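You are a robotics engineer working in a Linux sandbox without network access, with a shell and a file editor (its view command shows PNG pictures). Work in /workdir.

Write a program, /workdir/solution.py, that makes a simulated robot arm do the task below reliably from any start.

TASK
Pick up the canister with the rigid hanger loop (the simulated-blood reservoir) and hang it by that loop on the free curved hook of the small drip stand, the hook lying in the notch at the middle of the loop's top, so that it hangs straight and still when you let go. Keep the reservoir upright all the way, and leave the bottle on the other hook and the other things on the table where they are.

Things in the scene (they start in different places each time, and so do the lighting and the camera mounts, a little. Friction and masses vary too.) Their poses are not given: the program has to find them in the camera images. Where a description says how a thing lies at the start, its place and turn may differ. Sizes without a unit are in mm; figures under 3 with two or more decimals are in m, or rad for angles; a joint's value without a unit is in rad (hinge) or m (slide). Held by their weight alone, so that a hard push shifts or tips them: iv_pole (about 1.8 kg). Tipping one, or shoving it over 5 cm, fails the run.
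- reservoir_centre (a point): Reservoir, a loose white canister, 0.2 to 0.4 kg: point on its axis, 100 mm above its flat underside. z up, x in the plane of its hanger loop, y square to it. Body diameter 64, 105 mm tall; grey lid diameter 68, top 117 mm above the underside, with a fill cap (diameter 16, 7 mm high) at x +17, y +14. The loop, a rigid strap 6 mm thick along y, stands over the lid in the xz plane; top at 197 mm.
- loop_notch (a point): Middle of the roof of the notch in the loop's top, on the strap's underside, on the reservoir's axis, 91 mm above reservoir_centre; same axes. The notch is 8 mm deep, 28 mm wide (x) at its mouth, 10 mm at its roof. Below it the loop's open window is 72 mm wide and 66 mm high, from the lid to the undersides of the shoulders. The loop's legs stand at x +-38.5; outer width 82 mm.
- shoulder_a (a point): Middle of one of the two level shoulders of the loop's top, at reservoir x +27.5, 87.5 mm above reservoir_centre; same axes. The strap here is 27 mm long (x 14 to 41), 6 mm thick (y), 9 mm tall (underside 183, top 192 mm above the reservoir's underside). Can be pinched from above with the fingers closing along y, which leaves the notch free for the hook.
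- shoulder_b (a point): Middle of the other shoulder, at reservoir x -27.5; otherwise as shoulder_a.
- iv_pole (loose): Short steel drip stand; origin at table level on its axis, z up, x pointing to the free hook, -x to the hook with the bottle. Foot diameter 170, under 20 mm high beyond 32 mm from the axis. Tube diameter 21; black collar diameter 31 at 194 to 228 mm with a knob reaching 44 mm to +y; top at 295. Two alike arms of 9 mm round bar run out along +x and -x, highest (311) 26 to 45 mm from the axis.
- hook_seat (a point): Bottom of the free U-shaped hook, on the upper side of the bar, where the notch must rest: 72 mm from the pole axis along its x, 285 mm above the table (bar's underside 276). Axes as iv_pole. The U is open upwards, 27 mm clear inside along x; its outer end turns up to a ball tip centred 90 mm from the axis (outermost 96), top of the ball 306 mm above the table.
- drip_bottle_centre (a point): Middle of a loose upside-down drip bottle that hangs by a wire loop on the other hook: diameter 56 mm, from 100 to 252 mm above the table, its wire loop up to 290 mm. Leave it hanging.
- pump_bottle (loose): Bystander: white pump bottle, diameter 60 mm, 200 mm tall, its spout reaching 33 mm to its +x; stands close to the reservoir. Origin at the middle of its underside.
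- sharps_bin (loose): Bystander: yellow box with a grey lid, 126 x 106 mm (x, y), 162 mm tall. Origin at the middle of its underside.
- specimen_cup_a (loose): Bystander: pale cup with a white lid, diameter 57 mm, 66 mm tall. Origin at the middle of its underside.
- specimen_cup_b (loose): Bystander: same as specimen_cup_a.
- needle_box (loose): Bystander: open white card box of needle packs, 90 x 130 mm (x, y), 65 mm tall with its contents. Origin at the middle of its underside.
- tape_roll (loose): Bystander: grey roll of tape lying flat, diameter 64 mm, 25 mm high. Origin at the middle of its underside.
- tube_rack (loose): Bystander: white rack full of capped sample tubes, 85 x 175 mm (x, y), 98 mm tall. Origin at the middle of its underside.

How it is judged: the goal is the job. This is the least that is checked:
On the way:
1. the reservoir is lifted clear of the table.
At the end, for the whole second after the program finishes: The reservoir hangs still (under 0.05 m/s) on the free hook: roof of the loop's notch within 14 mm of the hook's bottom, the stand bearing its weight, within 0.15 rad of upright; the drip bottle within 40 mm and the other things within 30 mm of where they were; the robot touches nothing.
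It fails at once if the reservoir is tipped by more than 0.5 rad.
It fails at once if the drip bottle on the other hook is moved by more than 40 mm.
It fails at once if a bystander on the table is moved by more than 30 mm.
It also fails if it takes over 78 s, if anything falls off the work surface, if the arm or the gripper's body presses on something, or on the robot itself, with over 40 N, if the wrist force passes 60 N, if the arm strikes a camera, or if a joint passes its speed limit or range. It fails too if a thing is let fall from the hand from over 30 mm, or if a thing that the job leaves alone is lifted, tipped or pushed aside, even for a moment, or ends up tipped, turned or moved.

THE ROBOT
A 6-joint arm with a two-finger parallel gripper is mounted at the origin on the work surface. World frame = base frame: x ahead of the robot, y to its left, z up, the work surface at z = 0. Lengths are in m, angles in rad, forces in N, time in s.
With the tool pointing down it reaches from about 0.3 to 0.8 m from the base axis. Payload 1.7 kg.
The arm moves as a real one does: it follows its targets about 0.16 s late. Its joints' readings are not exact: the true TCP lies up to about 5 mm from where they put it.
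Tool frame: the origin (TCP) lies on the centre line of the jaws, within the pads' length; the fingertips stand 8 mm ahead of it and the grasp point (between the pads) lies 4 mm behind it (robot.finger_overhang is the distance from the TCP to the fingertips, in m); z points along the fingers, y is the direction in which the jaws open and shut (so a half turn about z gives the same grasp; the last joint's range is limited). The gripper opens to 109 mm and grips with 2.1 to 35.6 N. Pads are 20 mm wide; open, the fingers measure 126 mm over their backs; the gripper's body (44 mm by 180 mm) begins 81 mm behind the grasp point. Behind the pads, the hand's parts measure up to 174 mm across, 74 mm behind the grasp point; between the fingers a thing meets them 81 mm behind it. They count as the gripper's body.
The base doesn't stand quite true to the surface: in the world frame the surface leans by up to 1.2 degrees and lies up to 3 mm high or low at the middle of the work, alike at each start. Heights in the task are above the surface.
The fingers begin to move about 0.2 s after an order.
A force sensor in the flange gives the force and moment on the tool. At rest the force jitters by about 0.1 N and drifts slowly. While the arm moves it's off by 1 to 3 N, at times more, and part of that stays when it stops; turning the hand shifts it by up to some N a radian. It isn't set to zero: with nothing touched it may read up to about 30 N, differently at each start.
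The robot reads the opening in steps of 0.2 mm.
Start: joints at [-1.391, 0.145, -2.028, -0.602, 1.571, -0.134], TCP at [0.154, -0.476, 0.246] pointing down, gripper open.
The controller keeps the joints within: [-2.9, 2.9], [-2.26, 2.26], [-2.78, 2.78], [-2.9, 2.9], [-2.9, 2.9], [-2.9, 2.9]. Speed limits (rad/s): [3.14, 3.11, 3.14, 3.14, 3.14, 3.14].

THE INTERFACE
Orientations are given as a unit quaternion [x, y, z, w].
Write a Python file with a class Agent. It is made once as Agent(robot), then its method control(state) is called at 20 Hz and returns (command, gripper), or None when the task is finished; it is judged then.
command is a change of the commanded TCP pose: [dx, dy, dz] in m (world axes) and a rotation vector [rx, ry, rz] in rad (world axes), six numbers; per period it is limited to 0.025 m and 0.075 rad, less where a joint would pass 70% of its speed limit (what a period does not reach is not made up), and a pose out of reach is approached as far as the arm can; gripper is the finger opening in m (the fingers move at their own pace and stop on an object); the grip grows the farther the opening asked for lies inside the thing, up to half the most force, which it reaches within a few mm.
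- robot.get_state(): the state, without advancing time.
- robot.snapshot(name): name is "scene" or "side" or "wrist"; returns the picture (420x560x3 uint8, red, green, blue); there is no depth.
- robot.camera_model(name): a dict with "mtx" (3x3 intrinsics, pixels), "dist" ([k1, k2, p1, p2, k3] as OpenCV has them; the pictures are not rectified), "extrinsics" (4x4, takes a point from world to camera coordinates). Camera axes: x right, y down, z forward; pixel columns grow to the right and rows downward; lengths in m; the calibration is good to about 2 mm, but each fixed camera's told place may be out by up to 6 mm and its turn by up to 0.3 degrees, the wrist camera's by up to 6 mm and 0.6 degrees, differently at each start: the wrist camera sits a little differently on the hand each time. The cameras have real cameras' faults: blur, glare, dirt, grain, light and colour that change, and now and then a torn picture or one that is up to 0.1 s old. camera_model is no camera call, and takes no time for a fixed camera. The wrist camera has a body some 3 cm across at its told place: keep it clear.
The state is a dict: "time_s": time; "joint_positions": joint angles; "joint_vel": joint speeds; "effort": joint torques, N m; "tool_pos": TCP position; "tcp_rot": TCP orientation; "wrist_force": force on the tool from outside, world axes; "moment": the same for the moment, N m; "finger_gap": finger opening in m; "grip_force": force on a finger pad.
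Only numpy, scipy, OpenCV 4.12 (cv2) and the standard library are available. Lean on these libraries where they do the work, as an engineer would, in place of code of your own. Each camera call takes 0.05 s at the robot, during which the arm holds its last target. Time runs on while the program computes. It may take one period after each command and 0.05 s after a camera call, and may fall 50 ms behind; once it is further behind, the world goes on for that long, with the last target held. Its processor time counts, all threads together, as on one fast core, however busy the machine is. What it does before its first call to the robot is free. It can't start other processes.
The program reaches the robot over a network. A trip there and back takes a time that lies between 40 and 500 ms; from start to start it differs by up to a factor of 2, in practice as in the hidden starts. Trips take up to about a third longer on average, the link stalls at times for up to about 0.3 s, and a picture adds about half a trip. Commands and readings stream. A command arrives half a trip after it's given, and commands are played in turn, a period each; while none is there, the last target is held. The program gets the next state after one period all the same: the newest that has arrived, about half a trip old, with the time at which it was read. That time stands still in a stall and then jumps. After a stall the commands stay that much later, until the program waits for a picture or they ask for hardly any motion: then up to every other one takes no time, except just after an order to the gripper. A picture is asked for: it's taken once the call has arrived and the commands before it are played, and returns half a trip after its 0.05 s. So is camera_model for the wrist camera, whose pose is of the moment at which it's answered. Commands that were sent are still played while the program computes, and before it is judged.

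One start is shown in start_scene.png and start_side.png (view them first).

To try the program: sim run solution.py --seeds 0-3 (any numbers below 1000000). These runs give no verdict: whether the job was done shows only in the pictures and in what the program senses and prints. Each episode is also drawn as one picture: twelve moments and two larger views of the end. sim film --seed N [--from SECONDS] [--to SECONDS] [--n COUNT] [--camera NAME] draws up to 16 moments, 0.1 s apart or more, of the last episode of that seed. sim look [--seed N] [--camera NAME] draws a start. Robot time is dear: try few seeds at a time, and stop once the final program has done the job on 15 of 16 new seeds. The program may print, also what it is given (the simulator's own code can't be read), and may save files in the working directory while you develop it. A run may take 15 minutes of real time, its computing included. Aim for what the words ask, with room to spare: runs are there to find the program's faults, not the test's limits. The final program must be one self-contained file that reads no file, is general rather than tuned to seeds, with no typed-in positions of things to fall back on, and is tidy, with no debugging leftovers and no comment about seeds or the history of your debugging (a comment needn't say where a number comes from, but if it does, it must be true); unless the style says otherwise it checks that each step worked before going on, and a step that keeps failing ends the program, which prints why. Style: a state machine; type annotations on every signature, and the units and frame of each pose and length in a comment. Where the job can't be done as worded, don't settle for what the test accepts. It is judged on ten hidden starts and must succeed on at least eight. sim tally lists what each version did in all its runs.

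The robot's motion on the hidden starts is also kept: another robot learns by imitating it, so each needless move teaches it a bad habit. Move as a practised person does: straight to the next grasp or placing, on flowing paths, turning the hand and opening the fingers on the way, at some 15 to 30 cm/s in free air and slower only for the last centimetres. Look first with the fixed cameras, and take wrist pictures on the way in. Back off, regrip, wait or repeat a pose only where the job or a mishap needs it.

```bash
cd /workdir; ls -la; sim --help; nproc; python3 -c "import cv2,scipy,numpy;print(cv2.__version__,scipy.__version__,numpy.__version__)"; python3 --version
```

View /workdir/start_scene.png

View /workdir/start_side.png

```text
total 692
drwxr-xr-x  3 agent agent   4096 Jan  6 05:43 .
drwxr-xr-x 23 root  root    4096 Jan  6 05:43 ..
drwxr-xr-x  2 agent agent   4096 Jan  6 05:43 pics
-rw-r--r--  1 agent agent 421568 Jan  1  1970 start_scene.png
-rw-r--r--  1 agent agent 270416 Jan  1  1970 start_side.png
usage: sim [-h] {run,look,film,tally} ...

positional arguments:
  {run,look,film,tally}

options:
  -h, --help            show this help message and exit
4
4.12.0 1.16.1 2.3.5
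Python 3.13.15
```

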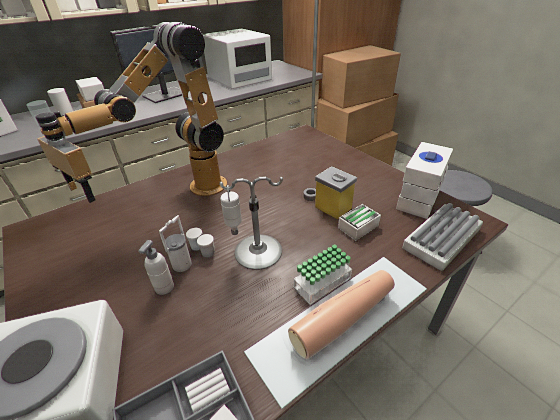

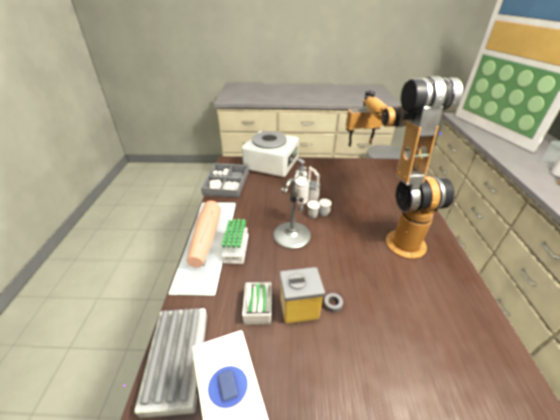

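```bash
cd /workdir; for c in run look film tally; do sim $c --help; done; ls pics; sim look --seed 1; sim look --seed 1 --camera wrist; ls pics
```

```text
usage: sim run [-h] [--seeds SEEDS] [--film] program

positional arguments:
  program

options:
  -h, --help     show this help message and exit
  --seeds SEEDS
  --film
usage: sim look [-h] [--seed SEED] [--camera CAMERA]

options:
  -h, --help       show this help message and exit
  --seed SEED
  --camera CAMERA
usage: sim film [-h] [--seed SEED] [--from START] [--to STOP] [--n N]
                [--camera CAMERA]

options:
  -h, --help       show this help message and exit
  --seed SEED
  --from START
  --to STOP
  --n N
  --camera CAMERA
usage: sim tally [-h] [program]

positional arguments:
  program

options:
  -h, --help  show this help message and exit
picture: /workdir/pics/look_1.png
picture: /workdir/pics/look_2.png
look_1.png
look_2.png
```

View /workdir/pics/look_1.png

View /workdir/pics/look_2.png

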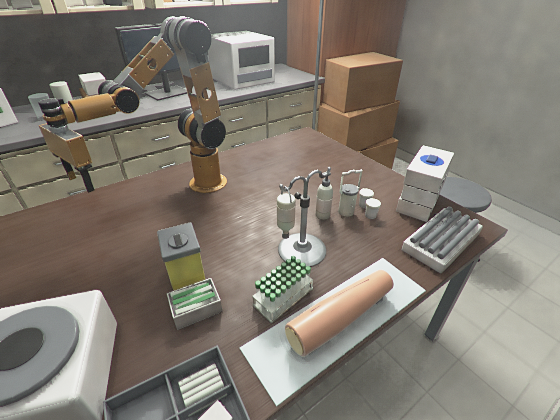

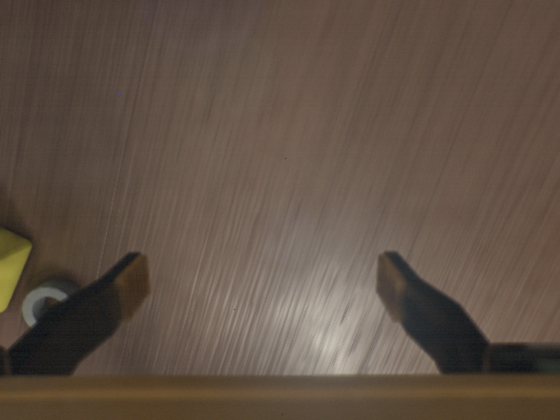

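```bash
cd /workdir; mkdir -p data; cat > grab.py <<'E'
import numpy as np, pickle, os, time
class Agent:
    def __init__(s, robot): s.r=robot
    def control(s, st):
        d={'state':st}
        for n in ['scene','side','wrist']:
            t=s.r.get_state()['time_s']
            d[n]=s.r.snapshot(n); d[n+'_m']=s.r.camera_model(n)
            print(n,t,s.r.get_state()['time_s'])
        k=len(os.listdir('data'))
        pickle.dump(d,open(f'data/g{k:02d}_{os.getpid()}.pkl','wb'))
        print(k, os.getpid())
        if k==0: print(st,[a for a in dir(s.r) if a[0]!='_'], s.r.finger_overhang, d['scene_m'],d['side_m'],d['wrist_m'])
        return None
E
time sim run grab.py --seeds 0-11; ls data pics
```

```text
seed 0: ran (2.13 s)
  peaks (forces smoothed over 0.04 s; joint_speed as a share of its limit): {'wrist_N': 0.01, 'joint_speed': 0.0}
  printed:
    scene 0.0 0.1667
    side 0.1667 0.4083
    wrist 0.4083 0.775
    2 1008
seed 1: ran (2.0 s)
  peaks (forces smoothed over 0.04 s; joint_speed as a share of its limit): {'wrist_N': 0.01, 'joint_speed': 0.0}
  printed:
    scene 0.0 0.1417
    side 0.1417 0.3333
    wrist 0.3333 0.6583
    0 1009
    {'time_s': 0.0, 'joint_positions': array([-1.39099549,  0.14560021, -2.02912213, -0.60194251,  1.57079992,
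           -0.1339891 ]), 'joint_vel': array([ 1.16998146e-05,  3.60054045e-04, -1.52735560e-03, -7.71027219e-04,
            9.00878121e-04,  6.76103264e-04]), 'effort': array([-1.36796112e-02, -2.39342200e+01,  1.31278660e+01, -3.18919800e+00,
            1.31431696e-02,  4.78150947e-03]), 'tool_pos': array([ 0.15427948, -0.47514338,  0.24566091]), 'tcp_rot': array([ 8.08908041e-01, -5.87934349e-01, -7.15914260e-04, -6.86327321e-04]), 'wrist_force': array([ 0.97008868, -6.53456277, -2.91874383]), 'moment': array([0.02347281, 0.00095187, 0.0178616 ]), 'grip_force': 0.0, 'finger_gap': 0.10880999999999999} ['MotionError', 'camera_model', 'finger_overhang', 'get_state', 'snapshot'] 0.008 {'mtx': array([[320.55625,   0.     , 281.67   ],
           [  0.     , 320.6525 , 203.83875],
           [  0.     ,   0.     ,   1.     ]]), 'dist': array([-0.0326 ,  0.03686, -0.00016, -0.00024, -0.01284]), 'extrinsics': array([[ 0.58009708,  0.81441073,  0.01491785, -0.3396217 ],
           [ 0.47816243, -0.32564972, -0.81566718, -0.09939288],
           [-0.65943011,  0.4802993 , -0.57832907,  1.48558653],
           [ 0.        ,  0.        ,  0.        ,  1.        ]])} {'mtx': array([[292.25,   0.  , 282.75],
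           [  0.  , 292.25, 216.  ],
           [  0.  ,   0.  ,   1.  ]]), 'dist': array([-0.0299,  0.    ,  0.    ,  0.    ,  0.    ]), 'extrinsics': array([[-0.99888249,  0.04616859, -0.01011068,  0.53510516],
           [ 0.03670855,  0.62311604, -0.78126749,  0.10162441],
           [-0.02976989, -0.78076556, -0.62411448,  1.30762879],
           [ 0.        ,  0.        ,  0.        ,  1.        ]])} {'mtx': array([[368.27 ,   0.   , 279.5  ],
           [  0.   , 368.375, 209.5  ],
           [  0.   ,   0.   ,   1.   ]]), 'dist': array([-0.05738,  0.055  ,  0.     ,  0.     ,  0.     ]), 'extrinsics': array([[-0.95147403, -0.30772722,  0.00106104, -0.00503177],
           [-0.29788045,  0.92188279,  0.24778894,  0.45256493],
           [-0.07722956,  0.23544868, -0.96881346,  0.528197  ],
           [ 0.        ,  0.        ,  0.        ,  1.        ]])}
seed 2: ran (2.13 s)
  peaks (forces smoothed over 0.04 s; joint_speed as a share of its limit): {'wrist_N': 0.01, 'joint_speed': 0.0}
  printed:
    scene 0.0 0.2333
    side 0.2333 0.4417
    wrist 0.4417 0.7833
    3 1011
seed 3: ran (1.83 s)
  peaks (forces smoothed over 0.04 s; joint_speed as a share of its limit): {'wrist_N': 0.01, 'joint_speed': 0.0}
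  printed:
    scene 0.0 0.1167
    side 0.1167 0.275
    wrist 0.275 0.5
    1 1010
seed 4: ran (2.18 s)
  peaks (forces smoothed over 0.04 s; joint_speed as a share of its limit): {'wrist_N': 0.01, 'joint_speed': 0.0}
  printed:
    scene 0.0 0.1917
    side 0.1917 0.4583
    wrist 0.4583 0.8083
    4 1346
seed 5: ran (2.07 s)
  peaks (forces smoothed over 0.04 s; joint_speed as a share of its limit): {'wrist_N': 0.01, 'joint_speed': 0.0}
  printed:
    scene 0.0 0.1167
    side 0.1167 0.475
    wrist 0.475 0.7333
    5 1607
seed 6: ran (2.1 s)
  peaks (forces smoothed over 0.04 s; joint_speed as a share of its limit): {'wrist_N': 0.01, 'joint_speed': 0.0}
  printed:
    scene 0.0 0.1667
    side 0.1667 0.4
    wrist 0.4 0.75
    7 1610
seed 7: ran (1.85 s)
  peaks (forces smoothed over 0.04 s; joint_speed as a share of its limit): {'wrist_N': 0.01, 'joint_speed': 0.0}
  printed:
    scene 0.0 0.125
    side 0.125 0.2833
    wrist 0.2833 0.5167
    6 1613
seed 8: ran (2.16 s)
  peaks (forces smoothed over 0.04 s; joint_speed as a share of its limit): {'wrist_N': 0.01, 'joint_speed': 0.0}
  printed:
    scene 0.0 0.1917
    side 0.1917 0.425
    wrist 0.425 0.7917
    8 1883
seed 9: ran (1.84 s)
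  peaks (forces smoothed over 0.04 s; joint_speed as a share of its limit): {'wrist_N': 0.01, 'joint_speed': 0.0}
  printed:
    scene 0.0 0.1083
    side 0.1083 0.2667
    wrist 0.2667 0.5083
    9 2200
seed 10: ran (1.97 s)
  peaks (forces smoothed over 0.04 s; joint_speed as a share of its limit): {'wrist_N': 0.01, 'joint_speed': 0.0}
  printed:
    scene 0.0 0.1417
    side 0.1417 0.3167
    wrist 0.3167 0.625
    10 2258
seed 11: ran (2.11 s)
  peaks (forces smoothed over 0.04 s; joint_speed as a share of its limit): {'wrist_N': 0.01, 'joint_speed': 0.0}
  printed:
    scene 0.0 0.1833
    side 0.1833 0.35
    wrist 0.35 0.75
    11 2261
12 run
data:
g00_1009.pkl
g01_1010.pkl
g02_1008.pkl
g03_1011.pkl
g04_1346.pkl
g05_1607.pkl
g06_1613.pkl
g07_1610.pkl
g08_1883.pkl
g09_2200.pkl
g10_2258.pkl
g11_2261.pkl

pics:
look_1.png
look_2.png

real	0m22.879s
user	0m0.032s
sys	0m0.004s
```

```bash
cd /workdir; cat > v1.py <<'E'
import pickle,glob,numpy as np,cv2
from scipy.spatial.transform import Rotation as R
np.set_printoptions(precision=4,suppress=True)
D=[pickle.load(open(f,'rb')) for f in sorted(glob.glob('data/g*.pkl'))]
for d in D:
    T=np.eye(4);T[:3,:3]=R.from_quat(d['state']['tcp_rot']).as_matrix();T[:3,3]=d['state']['tool_pos']
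    X=np.linalg.inv(T)@np.linalg.inv(d['wrist_m']['extrinsics'])
    print(np.linalg.inv(d['scene_m']['extrinsics'])[:3,3],np.linalg.inv(d['side_m']['extrinsics'])[:3,3],X[:3,3],R.from_matrix(X[:3,:3]).as_rotvec())
print(X)
for n,(a,b,c,e) in dict(scene=(110,330,110,430),side=(120,340,150,470)).items():
  for h in range(2):
    ims=[cv2.resize(d[n][a:b,c:e,::-1],None,fx=2,fy=2,interpolation=cv2.INTER_CUBIC) for d in D[6*h:6*h+6]]
    cv2.imwrite(f'pics/m_{n}{h}.png',np.vstack([np.hstack(ims[:3]),np.hstack(ims[3:])]))
ims=[d['wrist'][::1,::1,::-1] for d in D]
cv2.imwrite('pics/m_wrist.png',np.vstack([np.hstack(ims[i:i+4]) for i in (0,4,8)]))
E
python3 v1.py
```

View /workdir/pics/m_scene0.png

View /workdir/pics/m_scene1.png

View /workdir/pics/m_side0.png

View /workdir/pics/m_side1.png

View /workdir/pics/m_wrist.png

```text
[ 1.2242 -0.4693  0.7832] [0.5697 0.9329 0.9009] [ 0.0695  0.0052 -0.1541] [-0.196  -0.1941  1.5631]
[ 1.2397 -0.4553  0.8071] [0.5499 0.9423 0.8864] [ 0.0695  0.0052 -0.1541] [-0.196  -0.1941  1.5632]
[ 1.2212 -0.4462  0.8203] [0.5704 0.9185 0.8852] [ 0.0695  0.0052 -0.1541] [-0.196  -0.1942  1.5632]
[ 1.2398 -0.4384  0.8052] [0.5669 0.9357 0.9232] [ 0.0695  0.0052 -0.1541] [-0.196  -0.1941  1.5631]
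[ 1.2363 -0.4303  0.8076] [0.5851 0.9044 0.9147] [ 0.0695  0.0052 -0.1541] [-0.196  -0.1941  1.5632]
[ 1.2276 -0.4589  0.8075] [0.5521 0.9303 0.905 ] [ 0.0695  0.0052 -0.154 ] [-0.196  -0.1942  1.5632]
[ 1.2133 -0.4611  0.7823] [0.5528 0.9145 0.905 ] [ 0.0695  0.0052 -0.1541] [-0.196  -0.1941  1.5631]
[ 1.2231 -0.4536  0.8132] [0.5707 0.9203 0.8987] [ 0.0695  0.0052 -0.1541] [-0.196  -0.1942  1.5631]
[ 1.253  -0.4471  0.7814] [0.5842 0.9202 0.9246] [ 0.0695  0.0052 -0.1541] [-0.196  -0.1941  1.5631]
[ 1.2286 -0.4388  0.7931] [0.5837 0.9347 0.908 ] [ 0.0695  0.0052 -0.154 ] [-0.196  -0.1941  1.5632]
[ 1.2246 -0.441   0.8047] [0.5855 0.9382 0.923 ] [ 0.0695  0.0052 -0.1541] [-0.196  -0.1941  1.5632]
[ 1.2159 -0.4295  0.8057] [0.5774 0.9158 0.9277] [ 0.0695  0.0052 -0.1541] [-0.196  -0.1941  1.5631]
[[-0.001  -0.9693 -0.2459  0.0695]
 [ 1.     -0.0013  0.0011  0.0052]
 [-0.0013 -0.2459  0.9693 -0.1541]
 [ 0.      0.      0.      1.    ]]
```

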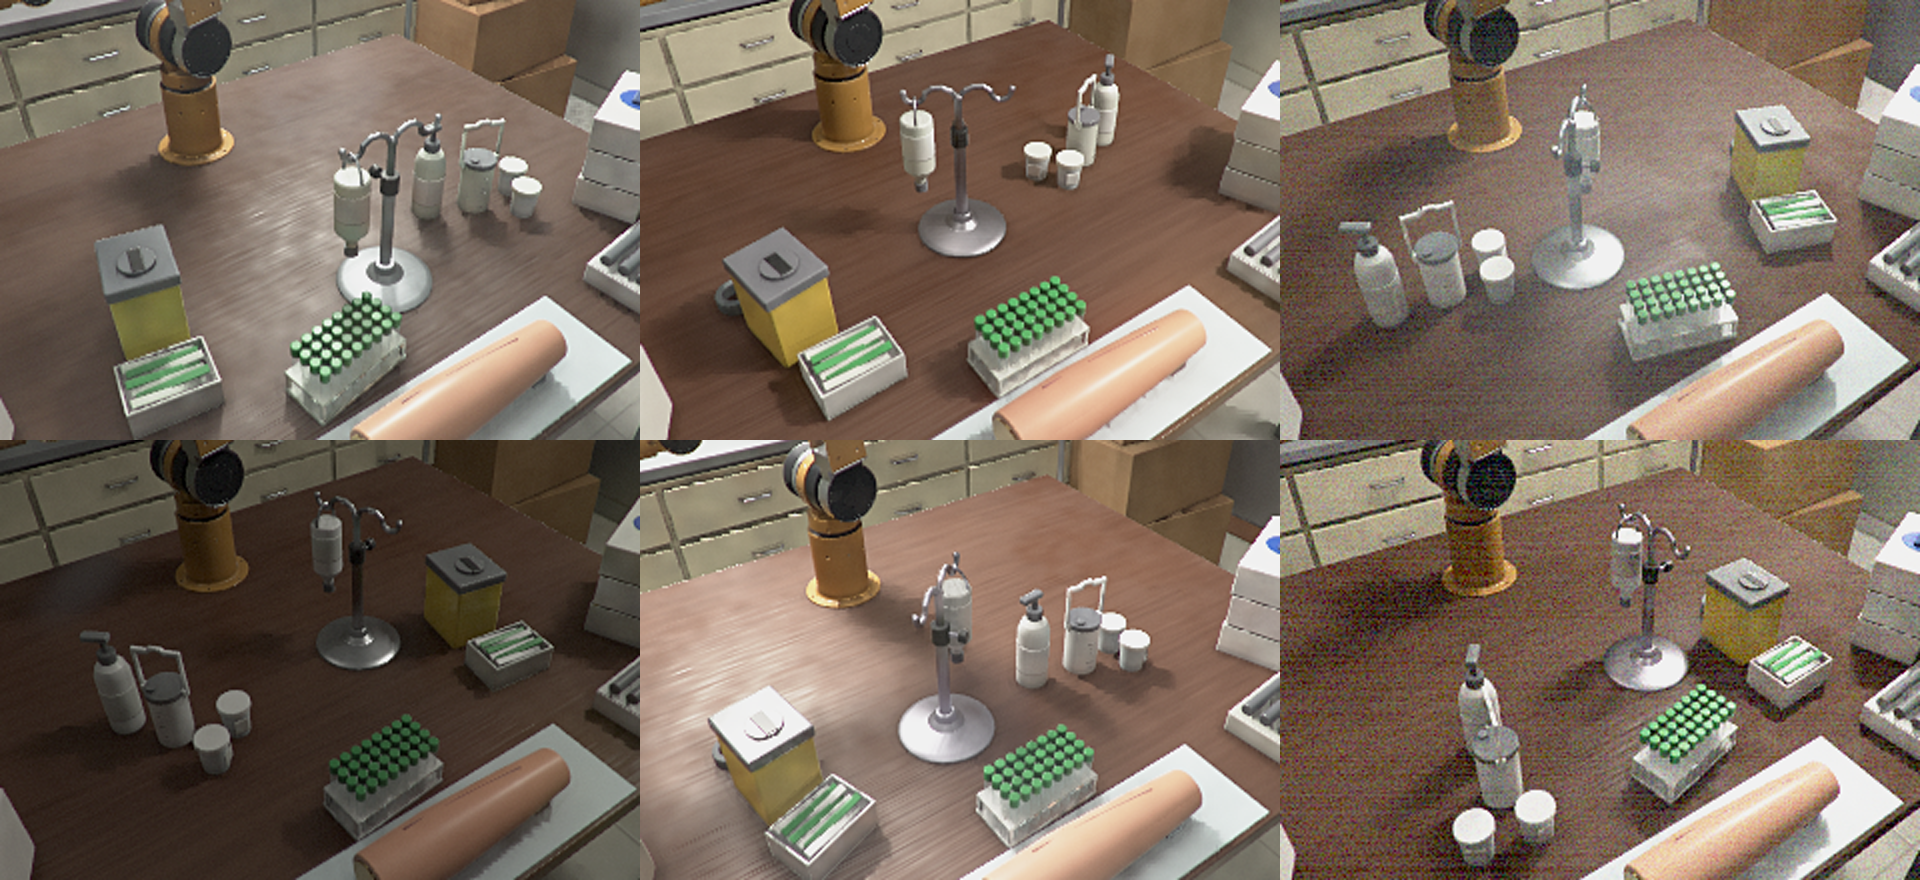

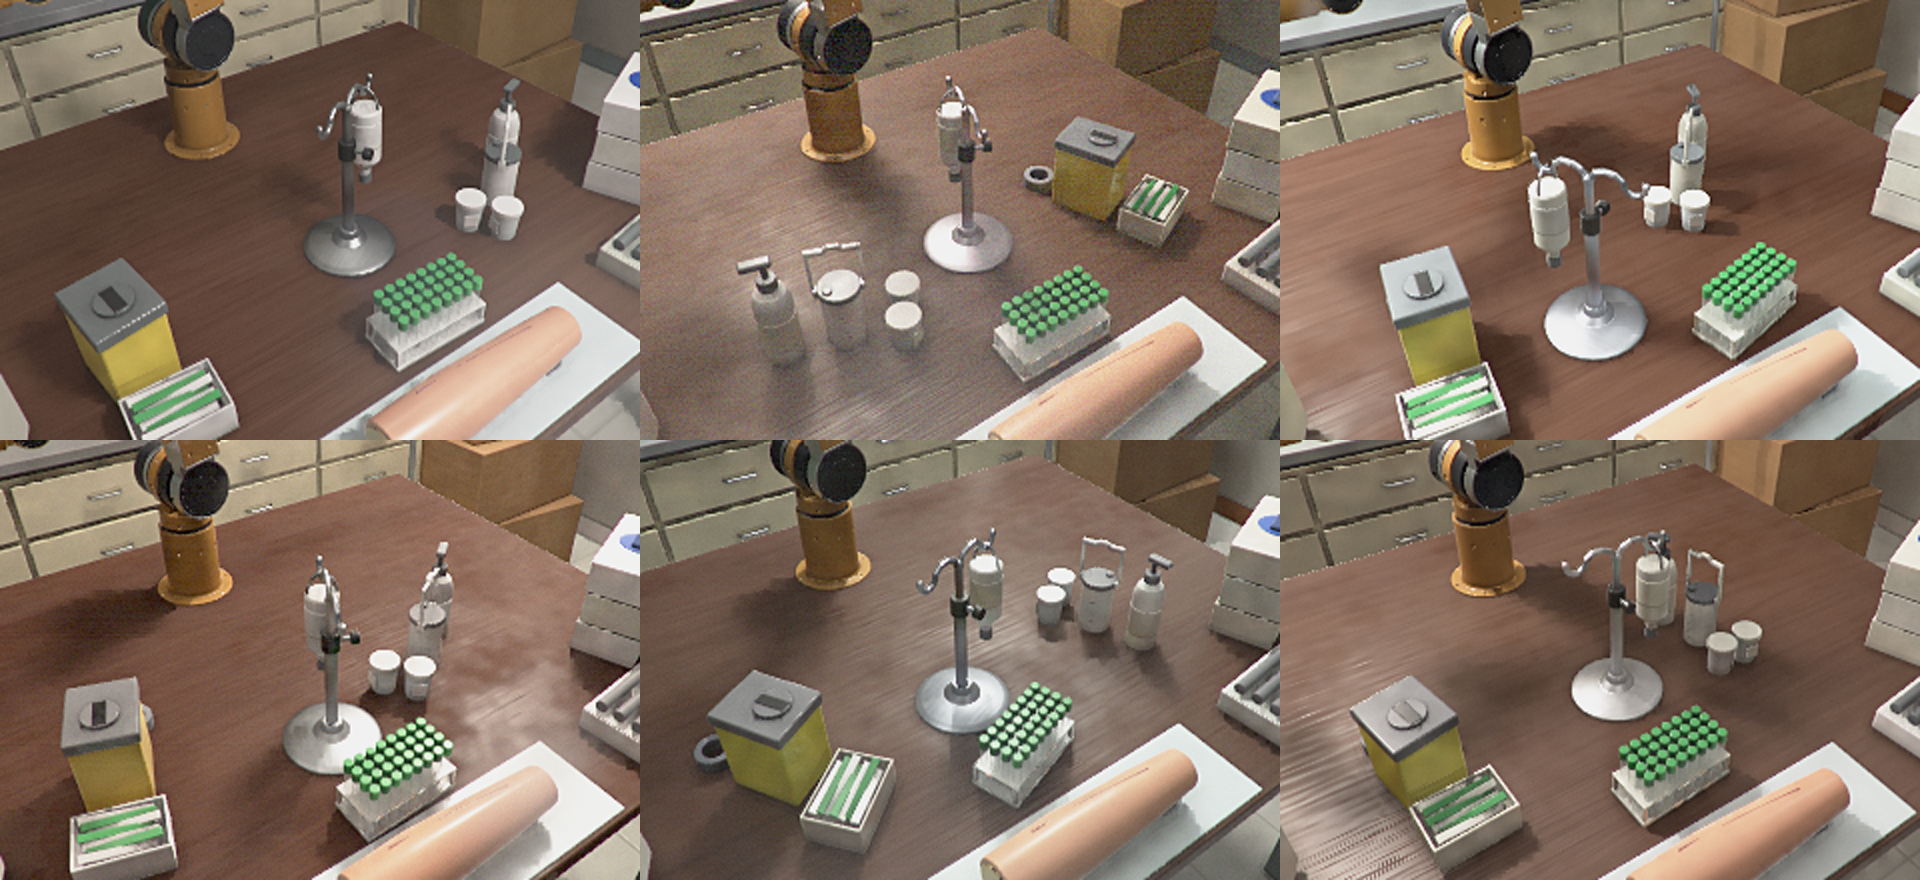

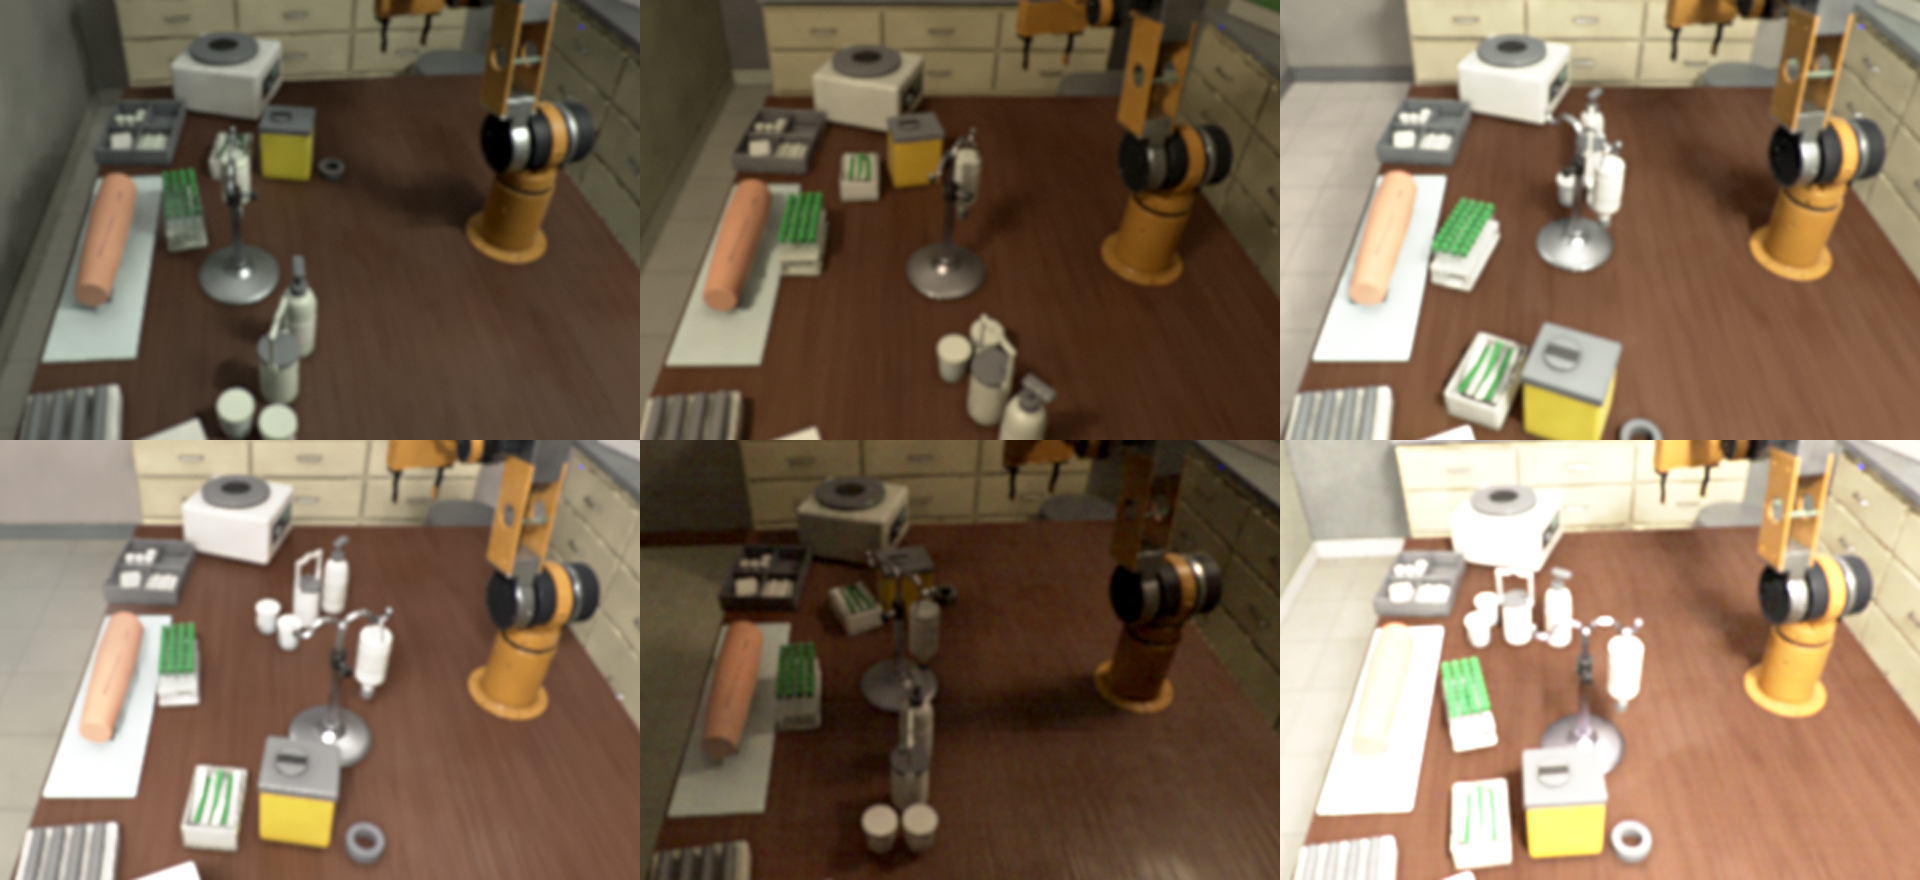

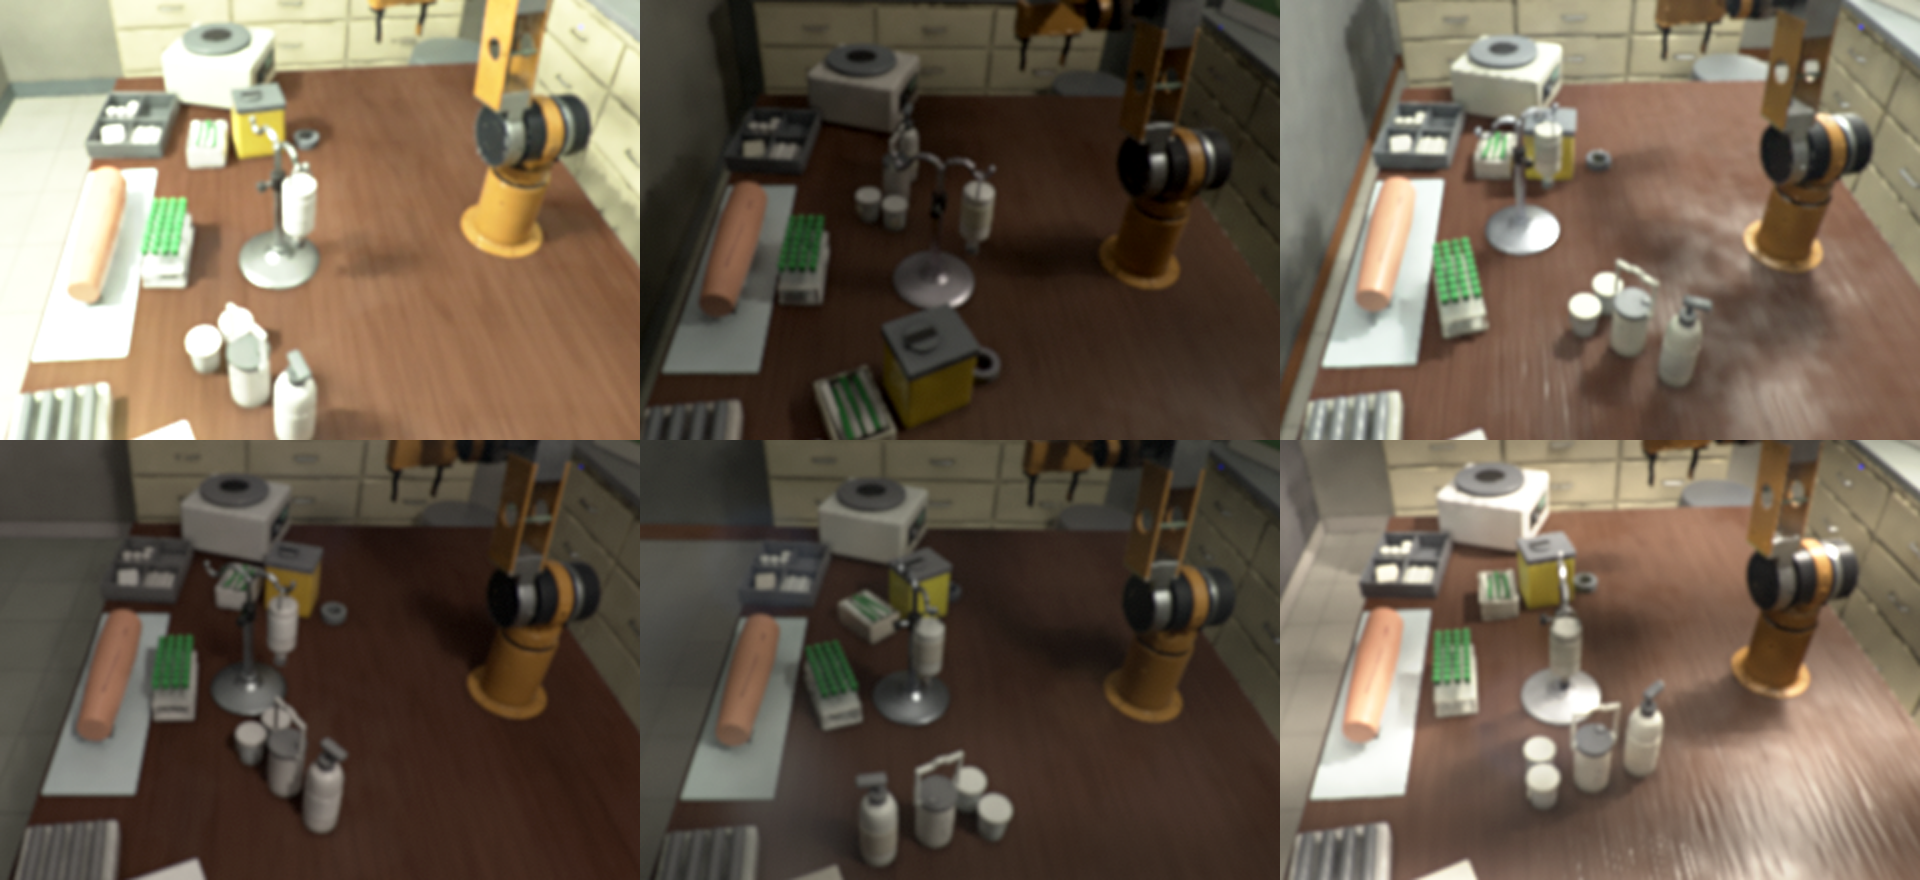

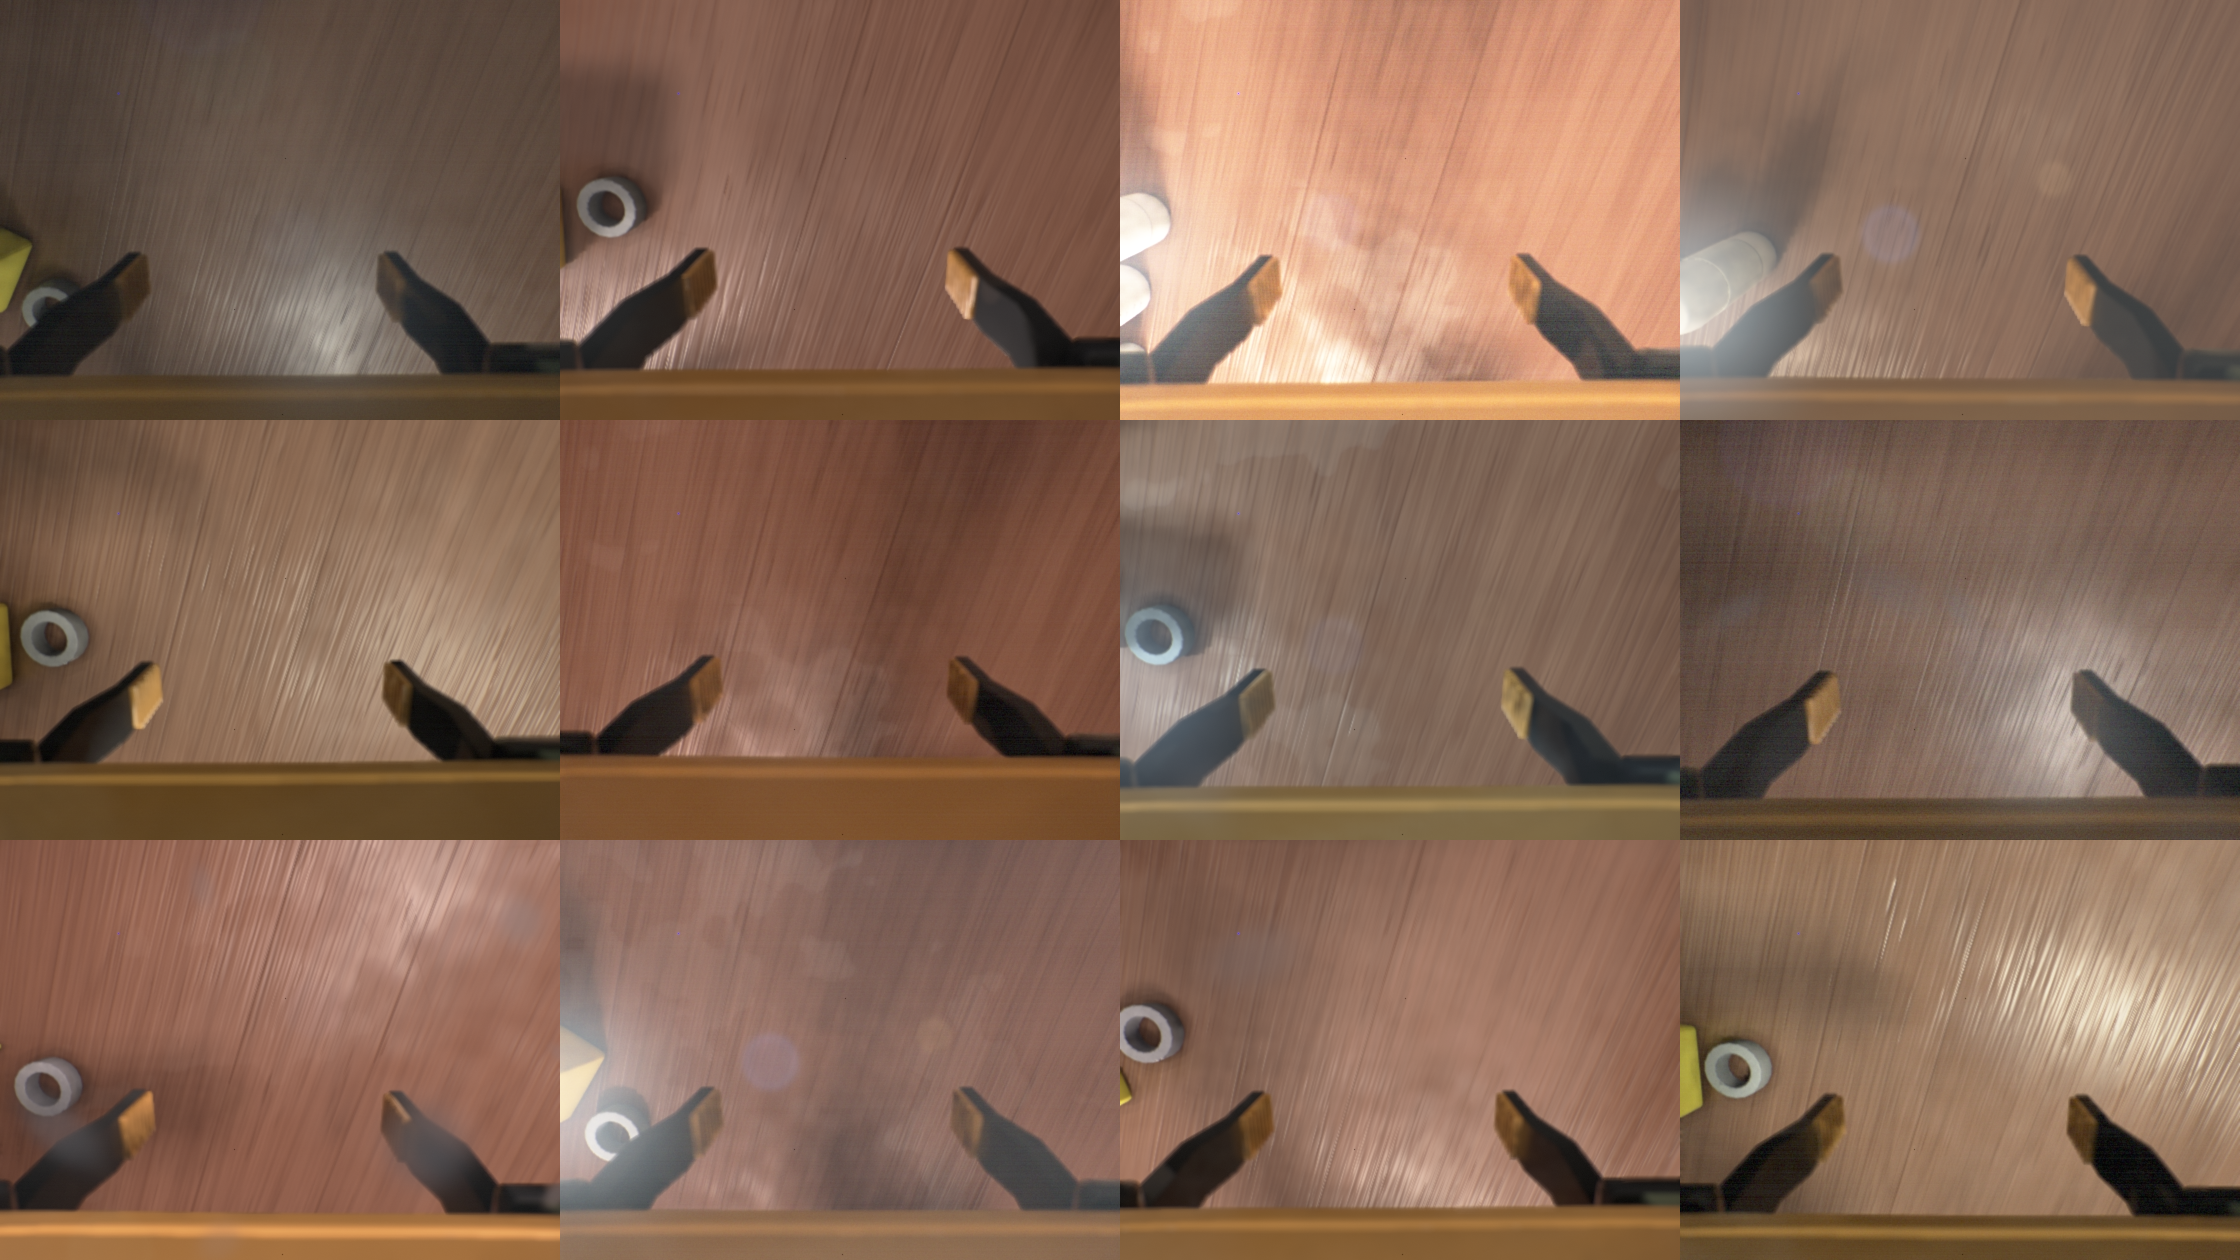

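```bash
cd /workdir; cat > v2.py <<'E'
import pickle,glob,numpy as np,cv2
D=[pickle.load(open(f,'rb')) for f in sorted(glob.glob('data/g*.pkl'))]
a=[cv2.resize(D[i]['scene'][y:y+110,x:x+130,::-1],None,fx=7,fy=7,interpolation=cv2.INTER_CUBIC) for i,x,y in [(1,220,135),(7,135,200)]]
cv2.imwrite('pics/z.png',np.hstack(a))
E
python3 v2.py
```

View /workdir/pics/z.png

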